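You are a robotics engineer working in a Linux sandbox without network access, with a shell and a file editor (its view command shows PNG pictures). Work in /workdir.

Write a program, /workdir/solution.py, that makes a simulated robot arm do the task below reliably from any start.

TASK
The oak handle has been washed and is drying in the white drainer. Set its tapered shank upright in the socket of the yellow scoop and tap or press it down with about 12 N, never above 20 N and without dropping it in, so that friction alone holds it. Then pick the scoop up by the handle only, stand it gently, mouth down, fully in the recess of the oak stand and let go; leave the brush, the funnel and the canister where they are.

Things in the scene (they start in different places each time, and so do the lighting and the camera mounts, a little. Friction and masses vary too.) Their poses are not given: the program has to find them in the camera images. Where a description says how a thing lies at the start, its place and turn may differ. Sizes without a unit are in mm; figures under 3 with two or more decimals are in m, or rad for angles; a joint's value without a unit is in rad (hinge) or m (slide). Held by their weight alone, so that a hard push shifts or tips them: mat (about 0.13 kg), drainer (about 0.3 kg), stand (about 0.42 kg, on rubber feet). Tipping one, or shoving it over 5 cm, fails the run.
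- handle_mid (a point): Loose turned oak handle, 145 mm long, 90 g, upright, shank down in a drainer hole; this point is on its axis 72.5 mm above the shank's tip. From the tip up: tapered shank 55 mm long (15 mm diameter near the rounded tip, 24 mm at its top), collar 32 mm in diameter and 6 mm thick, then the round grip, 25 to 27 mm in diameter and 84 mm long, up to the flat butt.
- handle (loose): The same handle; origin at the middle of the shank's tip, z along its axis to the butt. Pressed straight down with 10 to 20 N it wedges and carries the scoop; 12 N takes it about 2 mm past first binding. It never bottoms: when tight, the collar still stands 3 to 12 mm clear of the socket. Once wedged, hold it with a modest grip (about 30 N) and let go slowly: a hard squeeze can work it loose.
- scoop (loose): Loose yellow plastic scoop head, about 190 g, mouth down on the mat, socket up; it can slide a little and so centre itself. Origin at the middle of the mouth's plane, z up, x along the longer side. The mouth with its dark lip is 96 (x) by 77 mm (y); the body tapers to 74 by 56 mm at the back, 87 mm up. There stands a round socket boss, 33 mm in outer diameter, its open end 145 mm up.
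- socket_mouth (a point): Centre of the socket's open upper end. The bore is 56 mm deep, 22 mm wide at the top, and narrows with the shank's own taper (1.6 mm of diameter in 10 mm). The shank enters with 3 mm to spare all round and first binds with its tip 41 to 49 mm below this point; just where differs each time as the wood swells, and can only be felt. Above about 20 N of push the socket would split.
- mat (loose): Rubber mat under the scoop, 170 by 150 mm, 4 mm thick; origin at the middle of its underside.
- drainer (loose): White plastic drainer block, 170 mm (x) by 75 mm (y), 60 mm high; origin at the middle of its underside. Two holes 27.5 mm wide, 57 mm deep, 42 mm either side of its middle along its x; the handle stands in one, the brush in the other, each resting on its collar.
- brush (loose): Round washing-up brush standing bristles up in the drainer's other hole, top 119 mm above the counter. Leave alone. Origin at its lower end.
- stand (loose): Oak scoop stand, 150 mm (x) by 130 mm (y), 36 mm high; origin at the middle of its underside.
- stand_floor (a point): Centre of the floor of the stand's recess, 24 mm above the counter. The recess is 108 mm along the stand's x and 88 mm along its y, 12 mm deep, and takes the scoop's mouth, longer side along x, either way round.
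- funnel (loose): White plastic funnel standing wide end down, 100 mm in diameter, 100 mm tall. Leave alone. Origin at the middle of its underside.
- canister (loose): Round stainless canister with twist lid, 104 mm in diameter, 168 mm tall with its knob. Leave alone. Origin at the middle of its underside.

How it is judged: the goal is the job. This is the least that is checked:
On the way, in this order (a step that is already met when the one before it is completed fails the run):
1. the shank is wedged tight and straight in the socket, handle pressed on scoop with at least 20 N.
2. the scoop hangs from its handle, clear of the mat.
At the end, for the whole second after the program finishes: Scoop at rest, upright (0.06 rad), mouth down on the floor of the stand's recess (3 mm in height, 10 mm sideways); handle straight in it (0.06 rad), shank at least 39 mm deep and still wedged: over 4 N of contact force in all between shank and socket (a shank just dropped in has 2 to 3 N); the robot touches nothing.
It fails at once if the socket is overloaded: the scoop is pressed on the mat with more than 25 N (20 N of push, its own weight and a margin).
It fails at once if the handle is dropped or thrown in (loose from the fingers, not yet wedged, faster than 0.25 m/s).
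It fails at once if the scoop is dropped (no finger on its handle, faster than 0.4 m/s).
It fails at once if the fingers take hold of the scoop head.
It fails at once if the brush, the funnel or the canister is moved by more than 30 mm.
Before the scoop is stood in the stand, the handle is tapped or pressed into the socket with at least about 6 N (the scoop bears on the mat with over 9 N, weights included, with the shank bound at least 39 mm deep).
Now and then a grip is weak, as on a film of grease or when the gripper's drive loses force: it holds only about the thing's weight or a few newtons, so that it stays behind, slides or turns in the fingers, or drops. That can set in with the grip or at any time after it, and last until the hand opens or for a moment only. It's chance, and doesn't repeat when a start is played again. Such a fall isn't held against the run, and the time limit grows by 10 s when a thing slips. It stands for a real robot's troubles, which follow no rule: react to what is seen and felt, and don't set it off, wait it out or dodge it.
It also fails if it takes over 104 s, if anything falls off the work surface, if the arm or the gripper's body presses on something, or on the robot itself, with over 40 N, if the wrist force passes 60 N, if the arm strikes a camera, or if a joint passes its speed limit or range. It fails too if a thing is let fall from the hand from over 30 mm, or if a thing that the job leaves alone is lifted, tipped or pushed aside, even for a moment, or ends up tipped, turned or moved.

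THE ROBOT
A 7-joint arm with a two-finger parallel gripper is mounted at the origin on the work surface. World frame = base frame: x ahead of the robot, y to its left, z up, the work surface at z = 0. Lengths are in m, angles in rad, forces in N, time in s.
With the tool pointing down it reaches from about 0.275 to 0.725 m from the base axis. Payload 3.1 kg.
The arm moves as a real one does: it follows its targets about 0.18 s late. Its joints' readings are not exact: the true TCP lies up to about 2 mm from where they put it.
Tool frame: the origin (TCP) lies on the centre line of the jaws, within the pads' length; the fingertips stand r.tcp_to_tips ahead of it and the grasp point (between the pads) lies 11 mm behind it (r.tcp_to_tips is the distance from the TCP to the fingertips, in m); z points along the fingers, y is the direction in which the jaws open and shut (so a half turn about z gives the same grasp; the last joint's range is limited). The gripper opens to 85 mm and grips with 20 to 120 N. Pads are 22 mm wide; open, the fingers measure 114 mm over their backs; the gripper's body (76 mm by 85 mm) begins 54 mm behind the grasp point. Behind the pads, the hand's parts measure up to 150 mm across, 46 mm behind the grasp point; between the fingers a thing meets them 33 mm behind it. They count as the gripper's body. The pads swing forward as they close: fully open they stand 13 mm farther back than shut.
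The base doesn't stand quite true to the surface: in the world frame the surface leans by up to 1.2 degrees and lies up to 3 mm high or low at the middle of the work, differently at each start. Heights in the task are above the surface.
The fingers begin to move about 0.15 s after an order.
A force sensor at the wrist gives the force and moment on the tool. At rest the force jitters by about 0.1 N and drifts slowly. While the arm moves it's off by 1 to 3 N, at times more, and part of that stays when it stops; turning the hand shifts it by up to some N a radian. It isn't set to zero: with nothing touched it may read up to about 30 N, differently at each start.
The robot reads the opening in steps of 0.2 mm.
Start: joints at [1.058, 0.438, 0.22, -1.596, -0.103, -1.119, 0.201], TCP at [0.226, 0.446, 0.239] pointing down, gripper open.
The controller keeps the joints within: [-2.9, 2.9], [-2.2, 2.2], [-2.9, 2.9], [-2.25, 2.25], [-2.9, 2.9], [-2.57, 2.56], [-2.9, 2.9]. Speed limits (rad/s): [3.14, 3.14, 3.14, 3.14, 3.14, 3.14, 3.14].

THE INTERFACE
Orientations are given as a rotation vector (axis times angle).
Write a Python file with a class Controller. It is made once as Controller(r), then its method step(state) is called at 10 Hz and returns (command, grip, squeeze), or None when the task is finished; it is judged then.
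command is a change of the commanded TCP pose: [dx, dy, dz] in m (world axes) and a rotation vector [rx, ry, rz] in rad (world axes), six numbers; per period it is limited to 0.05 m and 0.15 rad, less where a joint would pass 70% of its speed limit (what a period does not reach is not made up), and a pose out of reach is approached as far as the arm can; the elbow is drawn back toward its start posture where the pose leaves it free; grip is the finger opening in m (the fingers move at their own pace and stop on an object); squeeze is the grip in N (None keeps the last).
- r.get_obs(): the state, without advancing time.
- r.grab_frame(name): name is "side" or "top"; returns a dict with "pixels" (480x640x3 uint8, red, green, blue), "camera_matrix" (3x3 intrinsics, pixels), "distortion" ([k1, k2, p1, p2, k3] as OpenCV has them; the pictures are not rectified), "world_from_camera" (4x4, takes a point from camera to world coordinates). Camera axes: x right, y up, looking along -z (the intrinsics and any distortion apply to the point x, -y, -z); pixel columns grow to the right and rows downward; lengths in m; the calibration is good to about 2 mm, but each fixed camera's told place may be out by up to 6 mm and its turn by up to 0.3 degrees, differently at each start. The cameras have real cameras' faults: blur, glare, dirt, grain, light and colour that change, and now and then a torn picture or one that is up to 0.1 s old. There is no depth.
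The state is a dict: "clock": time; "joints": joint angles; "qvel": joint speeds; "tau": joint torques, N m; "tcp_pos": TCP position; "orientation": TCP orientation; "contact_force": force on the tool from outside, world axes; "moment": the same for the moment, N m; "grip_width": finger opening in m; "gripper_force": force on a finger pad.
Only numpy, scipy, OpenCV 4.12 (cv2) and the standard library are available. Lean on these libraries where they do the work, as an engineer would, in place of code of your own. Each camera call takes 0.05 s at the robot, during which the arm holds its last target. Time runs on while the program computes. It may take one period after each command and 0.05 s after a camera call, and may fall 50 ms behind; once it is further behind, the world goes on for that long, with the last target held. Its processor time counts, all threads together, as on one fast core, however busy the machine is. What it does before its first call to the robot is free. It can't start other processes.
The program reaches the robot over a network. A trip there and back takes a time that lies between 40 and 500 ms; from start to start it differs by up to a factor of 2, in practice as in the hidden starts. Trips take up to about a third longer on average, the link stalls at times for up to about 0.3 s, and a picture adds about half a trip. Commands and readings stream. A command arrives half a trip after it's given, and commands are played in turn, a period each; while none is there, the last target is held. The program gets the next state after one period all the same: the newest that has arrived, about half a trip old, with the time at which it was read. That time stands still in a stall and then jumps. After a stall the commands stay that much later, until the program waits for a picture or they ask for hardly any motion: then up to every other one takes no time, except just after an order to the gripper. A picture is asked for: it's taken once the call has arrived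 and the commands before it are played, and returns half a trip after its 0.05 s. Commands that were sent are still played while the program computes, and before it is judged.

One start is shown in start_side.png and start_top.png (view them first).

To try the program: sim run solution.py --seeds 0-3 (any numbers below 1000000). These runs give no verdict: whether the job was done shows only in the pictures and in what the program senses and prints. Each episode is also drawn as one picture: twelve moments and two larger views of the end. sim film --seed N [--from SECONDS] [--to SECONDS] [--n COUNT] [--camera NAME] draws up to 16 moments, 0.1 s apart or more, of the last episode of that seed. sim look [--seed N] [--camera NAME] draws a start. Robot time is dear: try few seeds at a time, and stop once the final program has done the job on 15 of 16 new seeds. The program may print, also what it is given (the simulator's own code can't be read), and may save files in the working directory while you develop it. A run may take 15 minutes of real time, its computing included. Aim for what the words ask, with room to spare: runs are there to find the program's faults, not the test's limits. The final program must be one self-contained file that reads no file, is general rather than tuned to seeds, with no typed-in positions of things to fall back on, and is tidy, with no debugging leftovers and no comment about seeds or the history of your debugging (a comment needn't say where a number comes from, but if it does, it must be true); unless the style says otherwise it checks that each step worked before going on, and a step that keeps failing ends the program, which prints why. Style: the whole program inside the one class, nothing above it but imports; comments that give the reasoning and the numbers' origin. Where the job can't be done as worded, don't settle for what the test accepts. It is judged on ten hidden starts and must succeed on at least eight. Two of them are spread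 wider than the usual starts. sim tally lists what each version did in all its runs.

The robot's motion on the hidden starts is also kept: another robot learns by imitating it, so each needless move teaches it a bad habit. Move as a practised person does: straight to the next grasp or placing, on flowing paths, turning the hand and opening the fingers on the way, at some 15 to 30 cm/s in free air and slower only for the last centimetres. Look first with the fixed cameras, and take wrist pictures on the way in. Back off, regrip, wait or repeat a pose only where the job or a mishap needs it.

View /workdir/start_side.png

View /workdir/start_top.png

```bash
cd /workdir; ls -la; sim --help; sim run --help; sim look --help; sim film --help; nproc; python3 -c "import sys;print(sys.version)"; python3 -c "import matplotlib"
```

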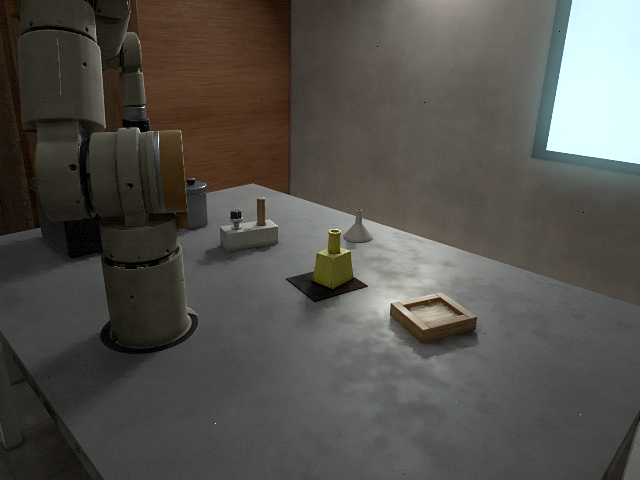

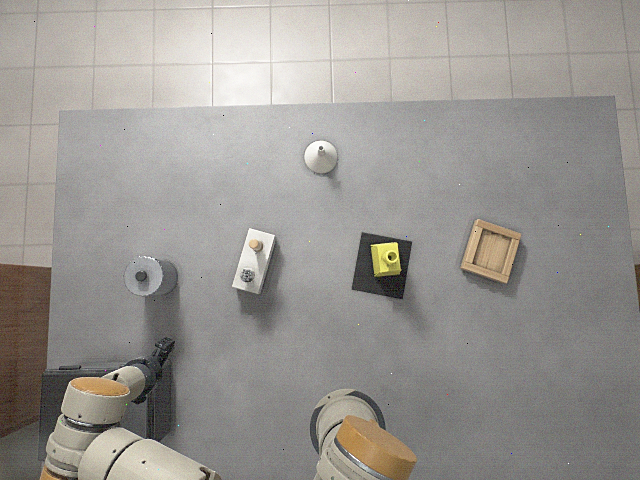

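```text
total 1004
drwxr-xr-x  3 agent agent   4096 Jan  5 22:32 .
drwxr-xr-x 23 root  root    4096 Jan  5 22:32 ..
drwxr-xr-x  2 agent agent   4096 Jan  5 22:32 pics
-rw-r--r--  1 agent agent 442253 Jan  1  1970 start_side.png
-rw-r--r--  1 agent agent 571380 Jan  1  1970 start_top.png
usage: sim [-h] {run,look,film,tally} ...

positional arguments:
  {run,look,film,tally}

options:
  -h, --help            show this help message and exit
usage: sim run [-h] [--seeds SEEDS] [--film] program

positional arguments:
  program

options:
  -h, --help     show this help message and exit
  --seeds SEEDS
  --film
usage: sim look [-h] [--seed SEED] [--camera CAMERA]

options:
  -h, --help       show this help message and exit
  --seed SEED
  --camera CAMERA
usage: sim film [-h] [--seed SEED] [--from START] [--to STOP] [--n N]
                [--camera CAMERA]

options:
  -h, --help       show this help message and exit
  --seed SEED
  --from START
  --to STOP
  --n N
  --camera CAMERA
4
3.13.15 (main, Aug  5 2026, 12:25:43) [GCC 15.3.0]
Traceback (most recent call last):
  File "<string>", line 1, in <module>
    import matplotlib
ModuleNotFoundError: No module named 'matplotlib'
```

```bash
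cd /workdir; mkdir -p data; cat > grab.py <<'E'
import numpy as np, pickle, time, os
class Controller:
    def __init__(s,r):
        s.r=r
        print([a for a in dir(r) if not a.startswith('_')], r.tcp_to_tips)
    def step(s,st):
        print(st)
        fr={}
        for n in ('top','side','top','side'):
            f=s.r.grab_frame(n); fr.setdefault(n,[]).append(f); print(s.r.get_obs()['clock'])
        for n in fr: print({k:v for k,v in fr[n][0].items() if k!='pixels'})
        pickle.dump((st,fr),open('data/start_%d.pkl'%(time.time()*1000),'wb'))
        return None
E
time sim run grab.py --seeds 0-1; ls data pics; sim tally
```

```text
seed 0: ran (2.5 s)
  peaks (forces smoothed over 0.04 s; joint_speed as a share of its limit): {'wrist_N': 0.3, 'joint_speed': 0.0}
  printed:
    ['Unreachable', 'get_obs', 'grab_frame', 'tcp_to_tips'] 0.008
    {'clock': 0.0, 'joints': array([ 1.05841267,  0.44527068,  0.22066584, -1.5959718 , -0.10170646,
           -1.11935048,  0.20130357]), 'qvel': array([-9.17599430e-03, -4.08738720e-03, -8.45108820e-03,  2.04946445e-03,
           -6.61015970e-04,  3.97587486e-03,  3.29482670e-05]), 'tau': array([-4.55437921e-01, -6.33214070e+01, -3.53832655e+00,  3.08487265e+01,
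           -1.84210932e+00, -1.37923143e-01,  3.85381478e-02]), 'tcp_pos': array([0.22459021, 0.44549369, 0.23541409]), 'orientation': array([ 2.67402458,  1.64394725, -0.0118864 ]), 'contact_force': array([  3.79638181,   7.33593946, -12.29020475]), 'moment': array([ 0.16639064, -0.22174411, -0.08390923]), 'gripper_force': 0.0, 'grip_width': 0.08536200000000001}
    0.2
    0.5167
    0.8333
    1.1167
    {'camera_matrix': array([[489.59,   0.  , 316.41],
           [  0.  , 489.59, 217.19],
           [  0.  ,   0.  ,   1.  ]]), 'distortion': array([0., 0., 0., 0., 0.]), 'world_from_camera': array([[-0.0073239 ,  0.98933254, -0.14549052,  0.40801952],
           [-0.99992603, -0.0086585 , -0.00854199,  0.04151783],
           [-0.0097106 ,  0.1454172 ,  0.98932277,  1.40822999],
           [ 0.        ,  0.        ,  0.        ,  1.        ]])}
    {'camera_matrix': array([[489.59,   0.  , 316.41],
           [  0.  , 489.59, 217.19],
           [  0.  ,   0.  ,   1.  ]]), 'distortion': array([0., 0., 0., 0., 0.]), 'world_from_camera': array([[ 6.99707196e-01,  2.08905598e-01, -6.83204428e-01,
            -4.39246575e-01],
           [-7.14429199e-01,  2.05767371e-01, -6.68768053e-01,
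            -9.66012405e-01],
           [ 8.71789287e-04,  9.56043012e-01,  2.93225169e-01,
             5.55824781e-01],
           [ 0.00000000e+00,  0.00000000e+00,  0.00000000e+00,
             1.00000000e+00]])}
seed 1: ran (2.43 s)
  peaks (forces smoothed over 0.04 s; joint_speed as a share of its limit): {'wrist_N': 0.24, 'joint_speed': 0.0}
  printed:
    ['Unreachable', 'get_obs', 'grab_frame', 'tcp_to_tips'] 0.008
    {'clock': 0.0, 'joints': array([ 1.05858917,  0.4379764 ,  0.2206693 , -1.59583931, -0.10166197,
           -1.11940836,  0.2012982 ]), 'qvel': array([-0.00503236, -0.00092726,  0.00086327,  0.00342166,  0.00091228,
            0.00214028,  0.00151098]), 'tau': array([-1.18117565e+00, -8.73956662e+01, -3.54514366e+00,  3.05747249e+01,
           -1.85195255e+00,  4.42774233e-02,  3.79010626e-02]), 'tcp_pos': array([0.22497431, 0.44639592, 0.23908901]), 'orientation': array([-2.67530366e+00, -1.64502571e+00,  1.83349072e-03]), 'contact_force': array([ 1.1032987 , -6.96554934, -3.16843961]), 'moment': array([-0.06850839,  0.01849001, -0.08993484]), 'gripper_force': 0.0, 'grip_width': 0.08536200000000001}
    0.2083
    0.4417
    0.7083
    1.05
    {'camera_matrix': array([[489.59,   0.  , 316.41],
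           [  0.  , 489.59, 217.19],
           [  0.  ,   0.  ,   1.  ]]), 'distortion': array([0., 0., 0., 0., 0.]), 'world_from_camera': array([[-2.00217788e-02,  9.90371259e-01, -1.36981380e-01,
             4.13688692e-01],
           [-9.99795264e-01, -2.02337984e-02, -1.55442422e-04,
             6.93332363e-02],
           [-2.92559932e-03,  1.36950222e-01,  9.90573610e-01,
             1.42972962e+00],
           [ 0.00000000e+00,  0.00000000e+00,  0.00000000e+00,
             1.00000000e+00]])}
    {'camera_matrix': array([[489.59,   0.  , 316.41],
           [  0.  , 489.59, 217.19],
           [  0.  ,   0.  ,   1.  ]]), 'distortion': array([0., 0., 0., 0., 0.]), 'world_from_camera': array([[ 0.6909737 ,  0.25661473, -0.67579895, -0.43013518],
           [-0.72198082,  0.19837148, -0.66286684, -0.94479184],
           [-0.03604215,  0.94593744,  0.32234039,  0.59662318],
           [ 0.        ,  0.        ,  0.        ,  1.        ]])}
2 run
data:
start_1799188352979.pkl
start_1799188353055.pkl

pics:
version 1, grab.py: 2 runs, on seeds 0-1; peak wrist force 0 N, highest fall 0 mm, largest shift of a thing to be left alone 0 mm
The program as it stands hasn't run.

real	0m4.201s
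user	0m0.027s
sys	0m0.000s
```

```bash
cd /workdir; for s in 0 1 2 3 4 5; do sim look --seed $s; done; ls pics . ; sim tally
```

```text
picture: /workdir/pics/look_1.png
picture: /workdir/pics/look_2.png
picture: /workdir/pics/look_3.png
picture: /workdir/pics/look_4.png
picture: /workdir/pics/look_5.png
picture: /workdir/pics/look_6.png
.:
data
grab.py
pics
start_side.png
start_top.png

pics:
look_1.png
look_2.png
look_3.png
look_4.png
look_5.png
look_6.png
version 1, grab.py: 2 runs, on seeds 0-1; peak wrist force 0 N, highest fall 0 mm, largest shift of a thing to be left alone 0 mm
The program as it stands hasn't run.
```

View /workdir/pics/look_1.png

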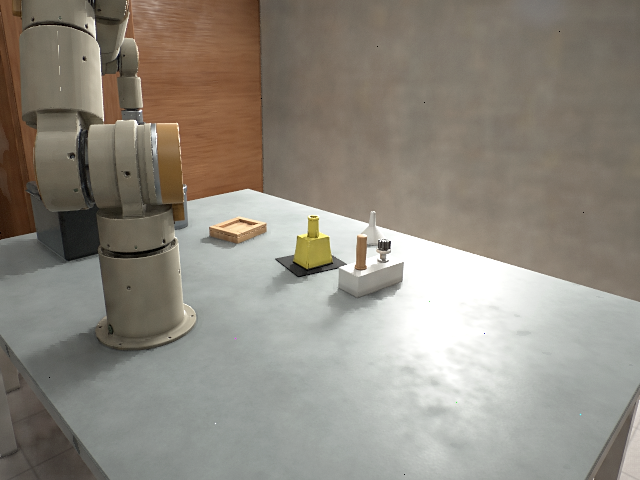

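```bash
cd /workdir; rm data/*; cat > grab.py <<'E'
import numpy as np, pickle, time, os
class Controller:
    def __init__(s,r):
        s.r=r
    def step(s,st):
        fr={}
        for n in ('top','side','top','side'):
            f=s.r.grab_frame(n); fr.setdefault(n,[]).append(f)
        print(s.r.get_obs()['clock'], fr['top'][0]['distortion'], fr['top'][0]['world_from_camera'][:3,3])
        pickle.dump((st,fr),open('data/last.pkl','wb'))
        return None
E
for s in $(seq 0 23); do sim run grab.py --seeds $s | sed -n 4p; mv data/last.pkl data/start_$s.pkl; done
cat > mont.py <<'E'
import pickle,cv2,numpy as np
for n in('top','side'):
  for k in range(2):
    ims=[pickle.load(open(f'data/start_{s}.pkl','rb'))[1][n][0]['pixels'][...,::-1] for s in range(k*12,k*12+12)]
    ims=[i[80:400] for i in ims]
    cv2.imwrite(f'pics/m_{n}{k}.png',np.vstack([np.hstack(ims[i*3:i*3+3]) for i in range(4)]))
E
python3 mont.py
```

View /workdir/pics/m_top0.png

View /workdir/pics/m_side0.png

View /workdir/pics/m_top1.png

View /workdir/pics/m_side1.png

```text
    1.1167 [0. 0. 0. 0. 0.] [0.40801952 0.04151783 1.40822999]
    1.05 [0. 0. 0. 0. 0.] [0.41368869 0.06933324 1.42972962]
    1.3 [0. 0. 0. 0. 0.] [0.3964185  0.06485893 1.43089582]
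    1.1 [0. 0. 0. 0. 0.] [0.38609788 0.0596912  1.42678861]
    1.125 [0. 0. 0. 0. 0.] [0.40792294 0.05972032 1.43538303]
    1.575 [0. 0. 0. 0. 0.] [0.40050403 0.05525043 1.41702823]
    1.2583 [0. 0. 0. 0. 0.] [0.44742247 0.04866387 1.42473621]
    1.0583 [0. 0. 0. 0. 0.] [0.3736093  0.03543553 1.40988469]
    1.175 [0. 0. 0. 0. 0.] [0.43188468 0.07859901 1.42346823]
    1.375 [0. 0. 0. 0. 0.] [0.41965278 0.07730228 1.4330507 ]
    1.1083 [0. 0. 0. 0. 0.] [0.44639812 0.04713677 1.44053471]
    1.1333 [0. 0. 0. 0. 0.] [0.3858351  0.0690395  1.43304088]
    1.3917 [0. 0. 0. 0. 0.] [0.3909628  0.08798362 1.41853721]
    1.2083 [0. 0. 0. 0. 0.] [0.44098864 0.05707158 1.43534823]
    1.05 [0. 0. 0. 0. 0.] [0.40804327 0.07798085 1.42246991]
    1.5417 [0. 0. 0. 0. 0.] [0.39232643 0.04980147 1.42876684]
    1.6167 [0. 0. 0. 0. 0.] [0.40531418 0.05683759 1.43230077]
    1.25 [0. 0. 0. 0. 0.] [0.42176351 0.0571899  1.41729897]
    1.5083 [0. 0. 0. 0. 0.] [0.38690226 0.04571732 1.42865104]
    1.4083 [0. 0. 0. 0. 0.] [0.40742728 0.04564077 1.42367357]
    1.3333 [0. 0. 0. 0. 0.] [0.40538197 0.102412   1.43136515]
    1.3667 [0. 0. 0. 0. 0.] [0.44713095 0.09674635 1.42088139]
    1.3167 [0. 0. 0. 0. 0.] [0.40591103 0.06344142 1.40425491]
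    1.35 [0. 0. 0. 0. 0.] [0.40267018 0.08621444 1.44112113]
```

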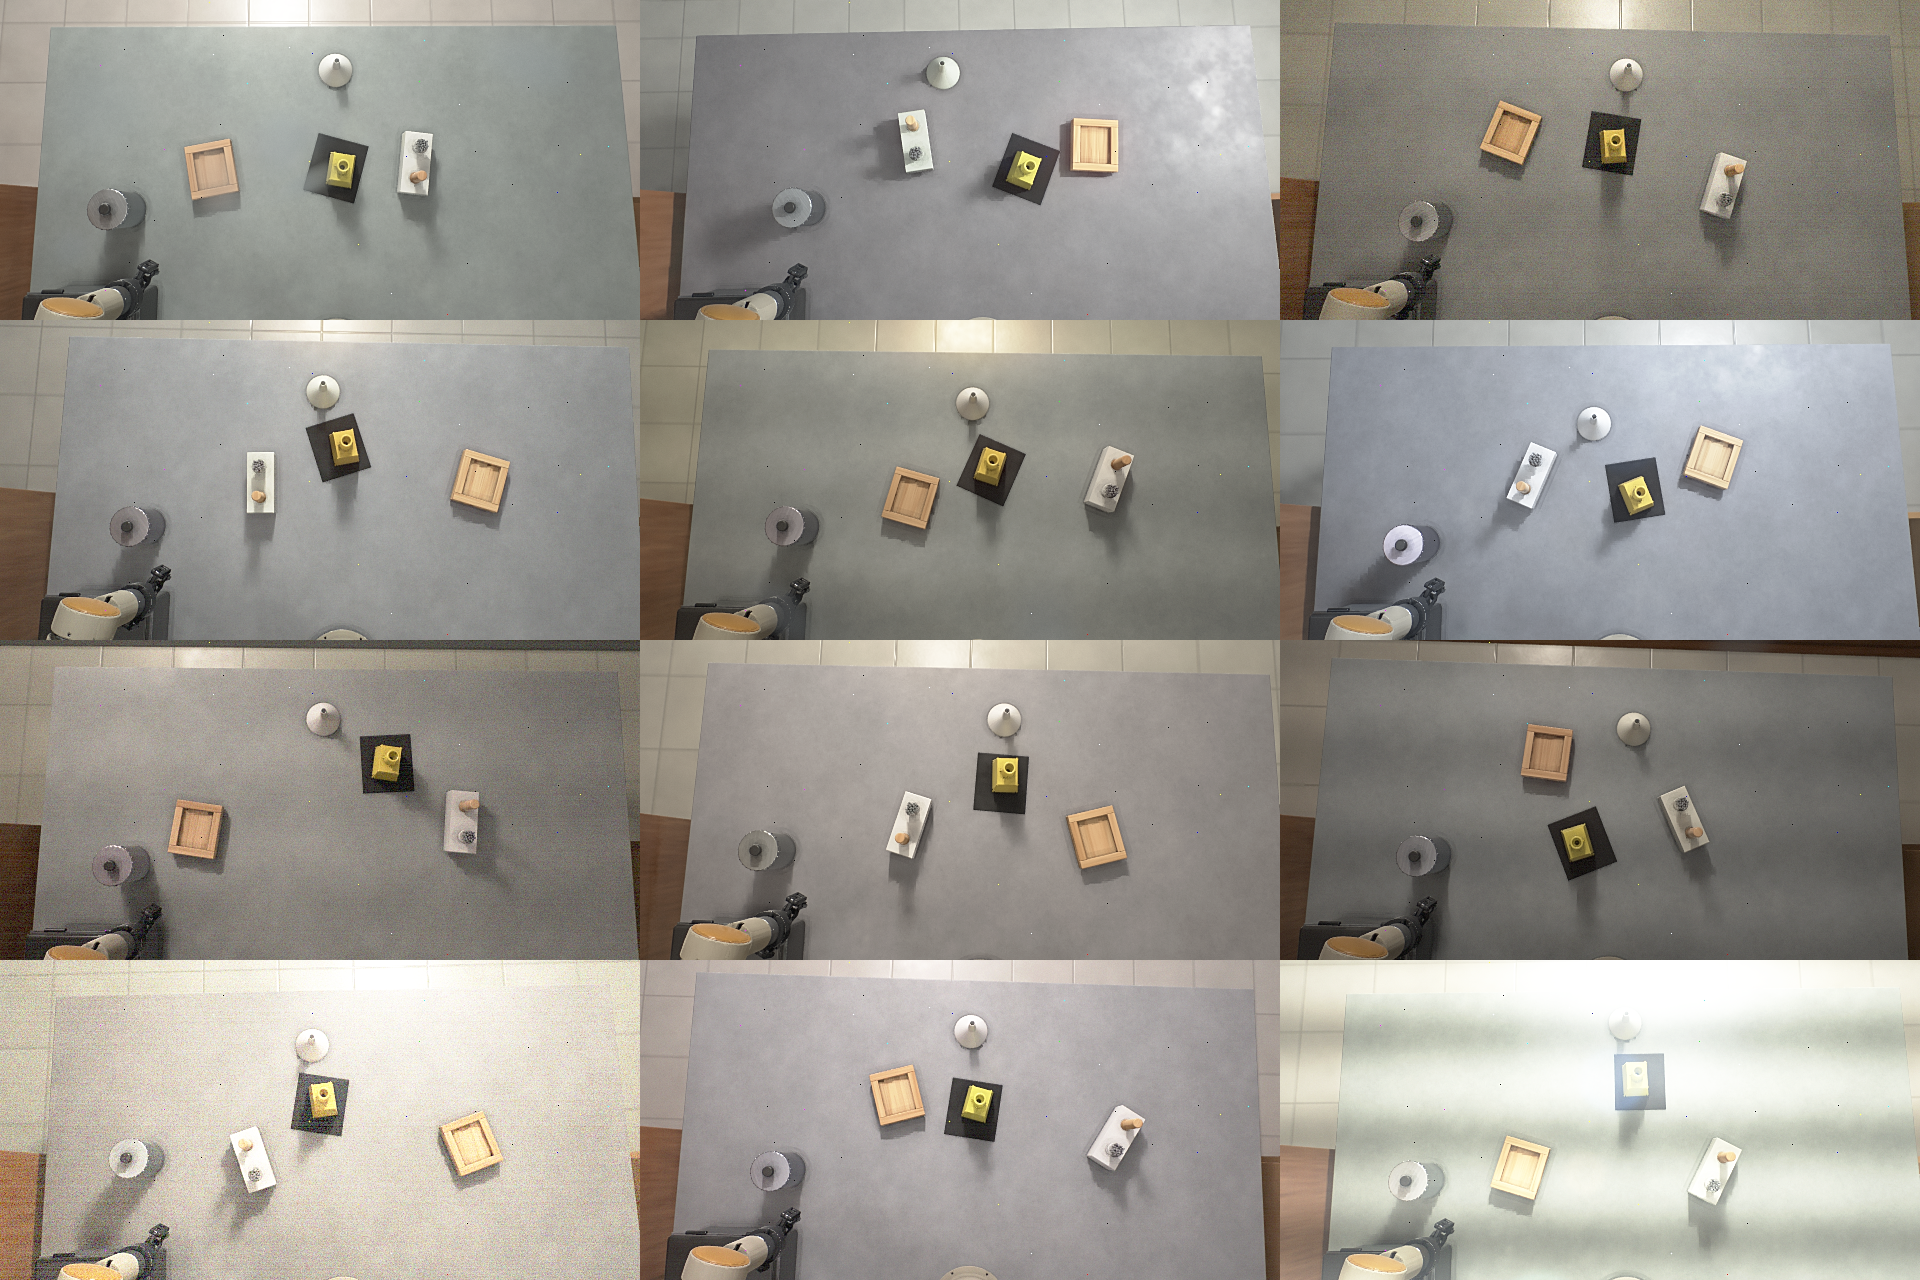

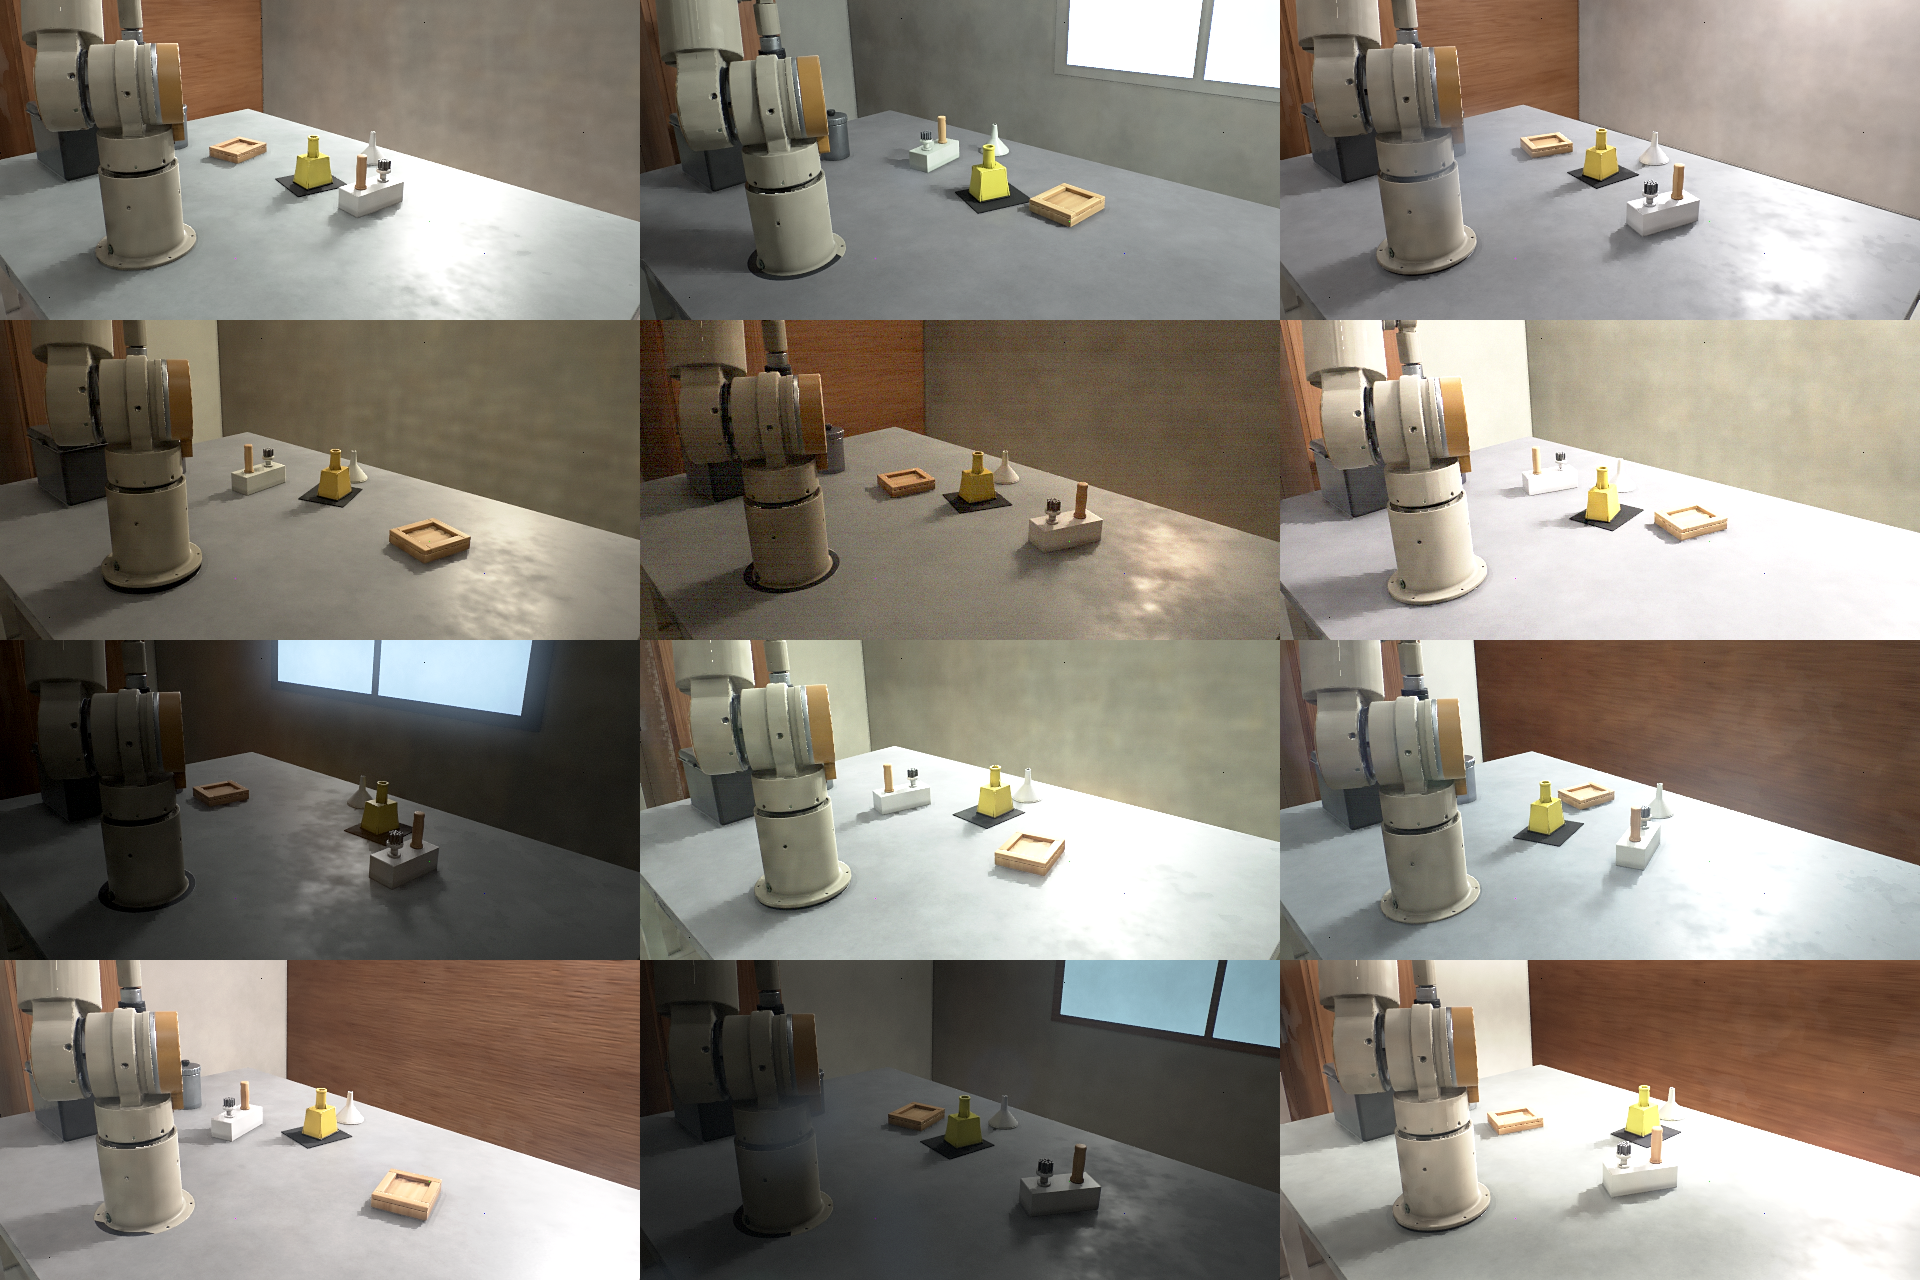

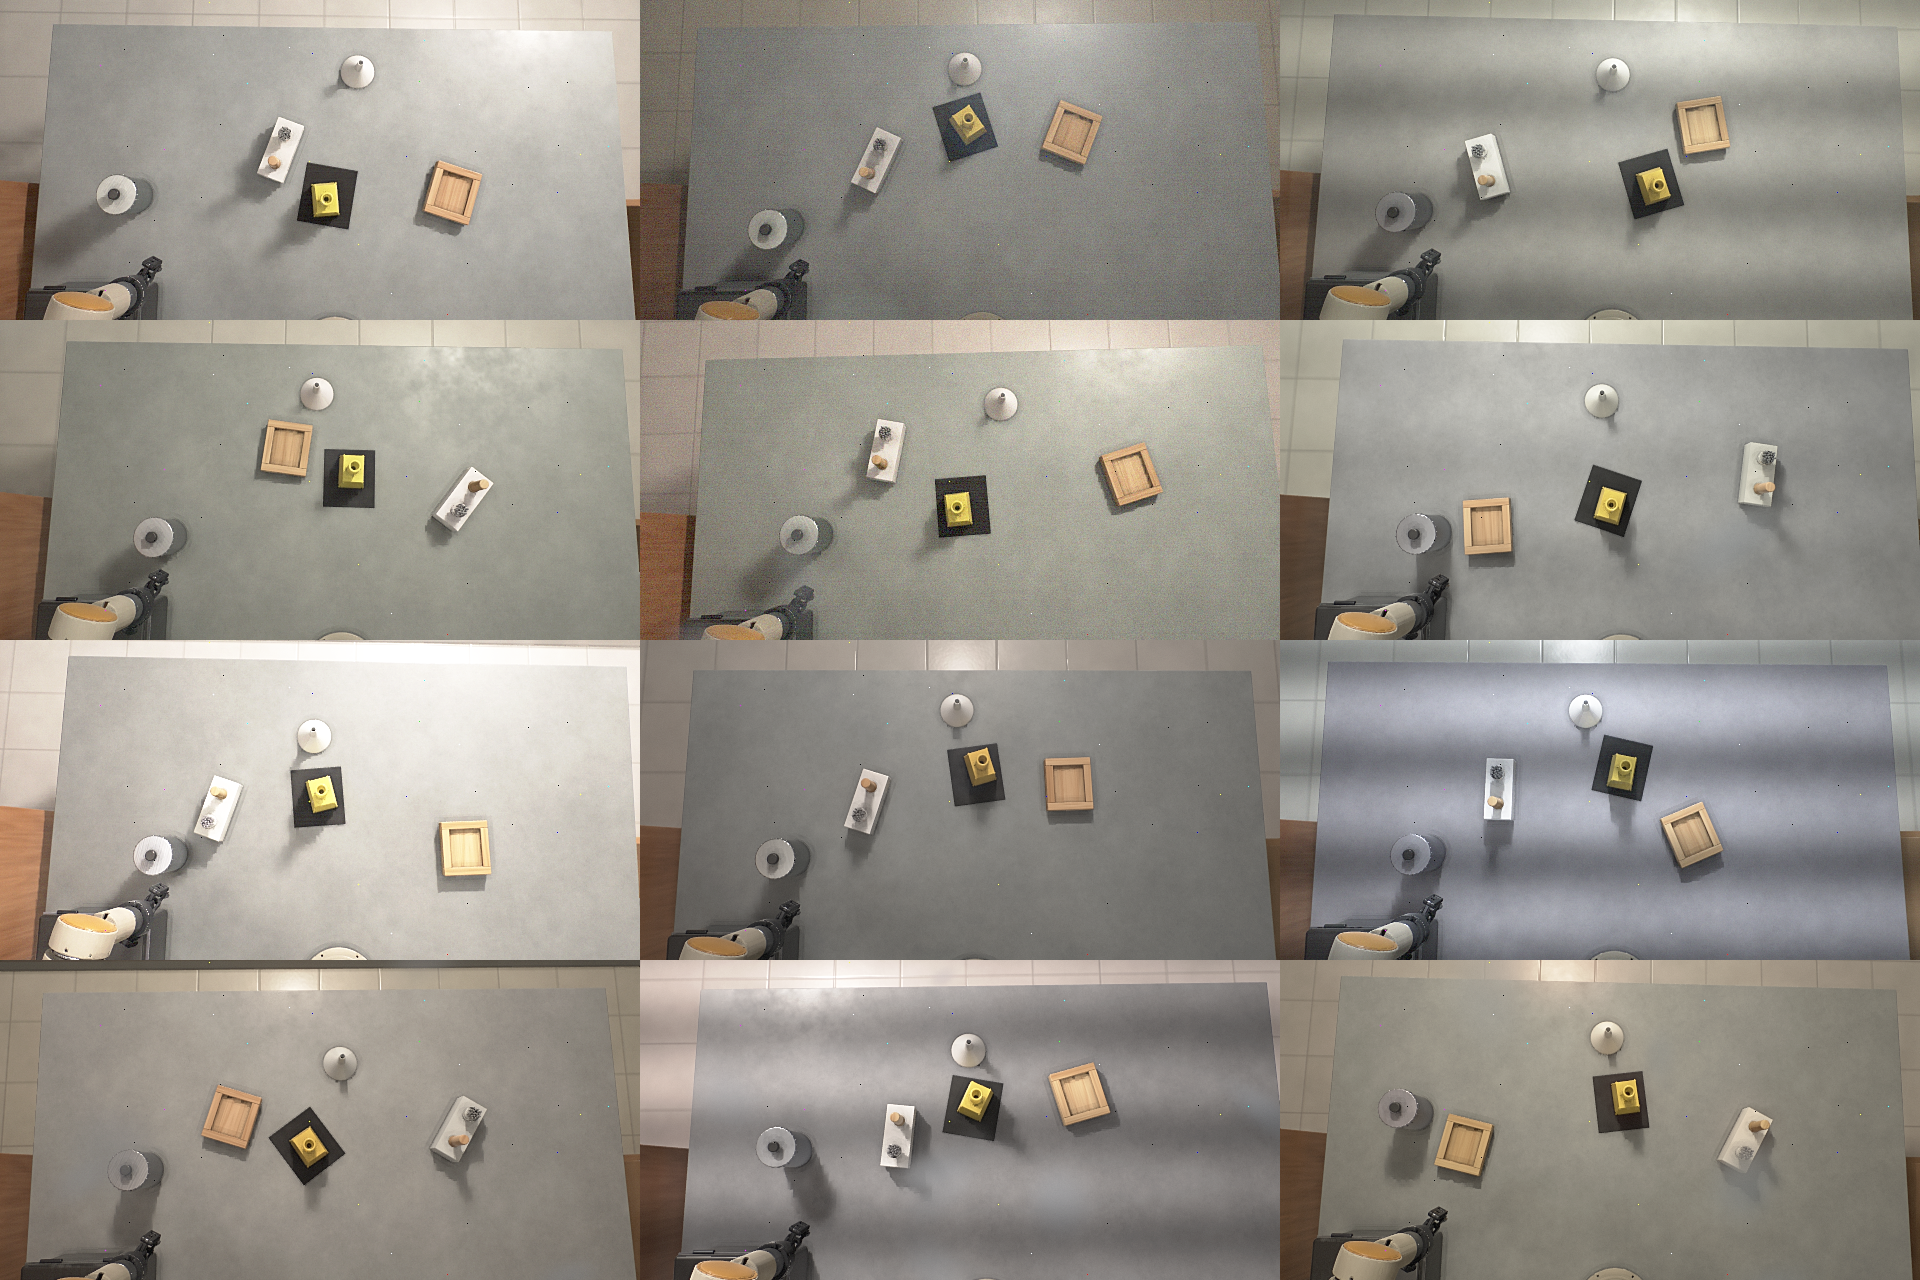

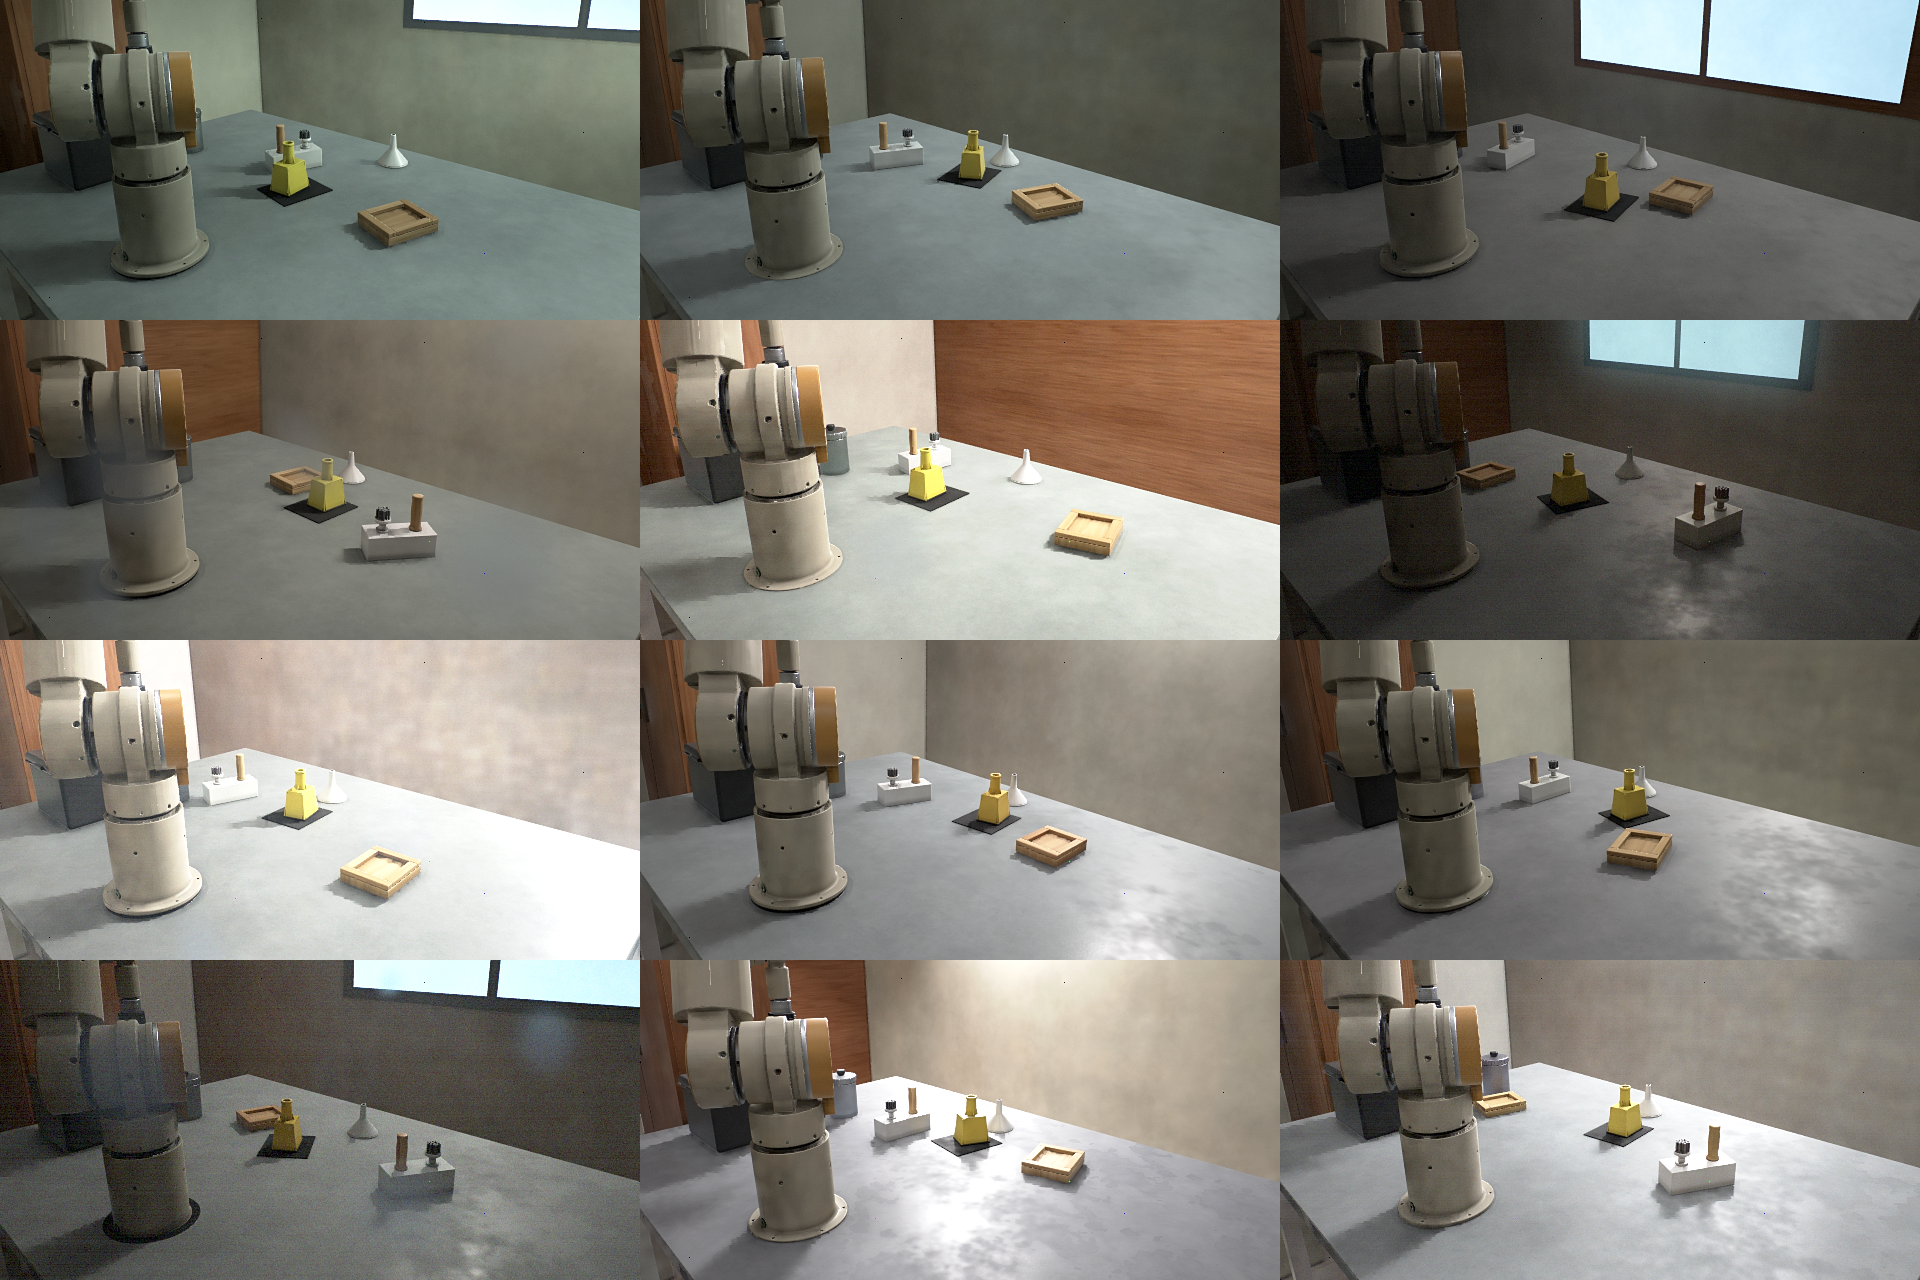

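```bash
cd /workdir; cat > zoom.py <<'E'
import pickle,cv2,numpy as np
rows=[]
for s,(tx,ty),(sx,sy) in((3,(230,150),(220,190)),(7,(230,170),(220,190))):
    fr=pickle.load(open(f'data/start_{s}.pkl','rb'))[1]
    rows.append(np.vstack([fr['top'][0]['pixels'][ty:ty+140,tx:tx+290],fr['side'][0]['pixels'][sy:sy+140,sx:sx+290]]))
    cv2.imwrite(f'pics/z{s}.png',cv2.resize(rows[-1][...,::-1],None,fx=6,fy=6,interpolation=cv2.INTER_CUBIC))
E
python3 zoom.py
```

View /workdir/pics/z3.png

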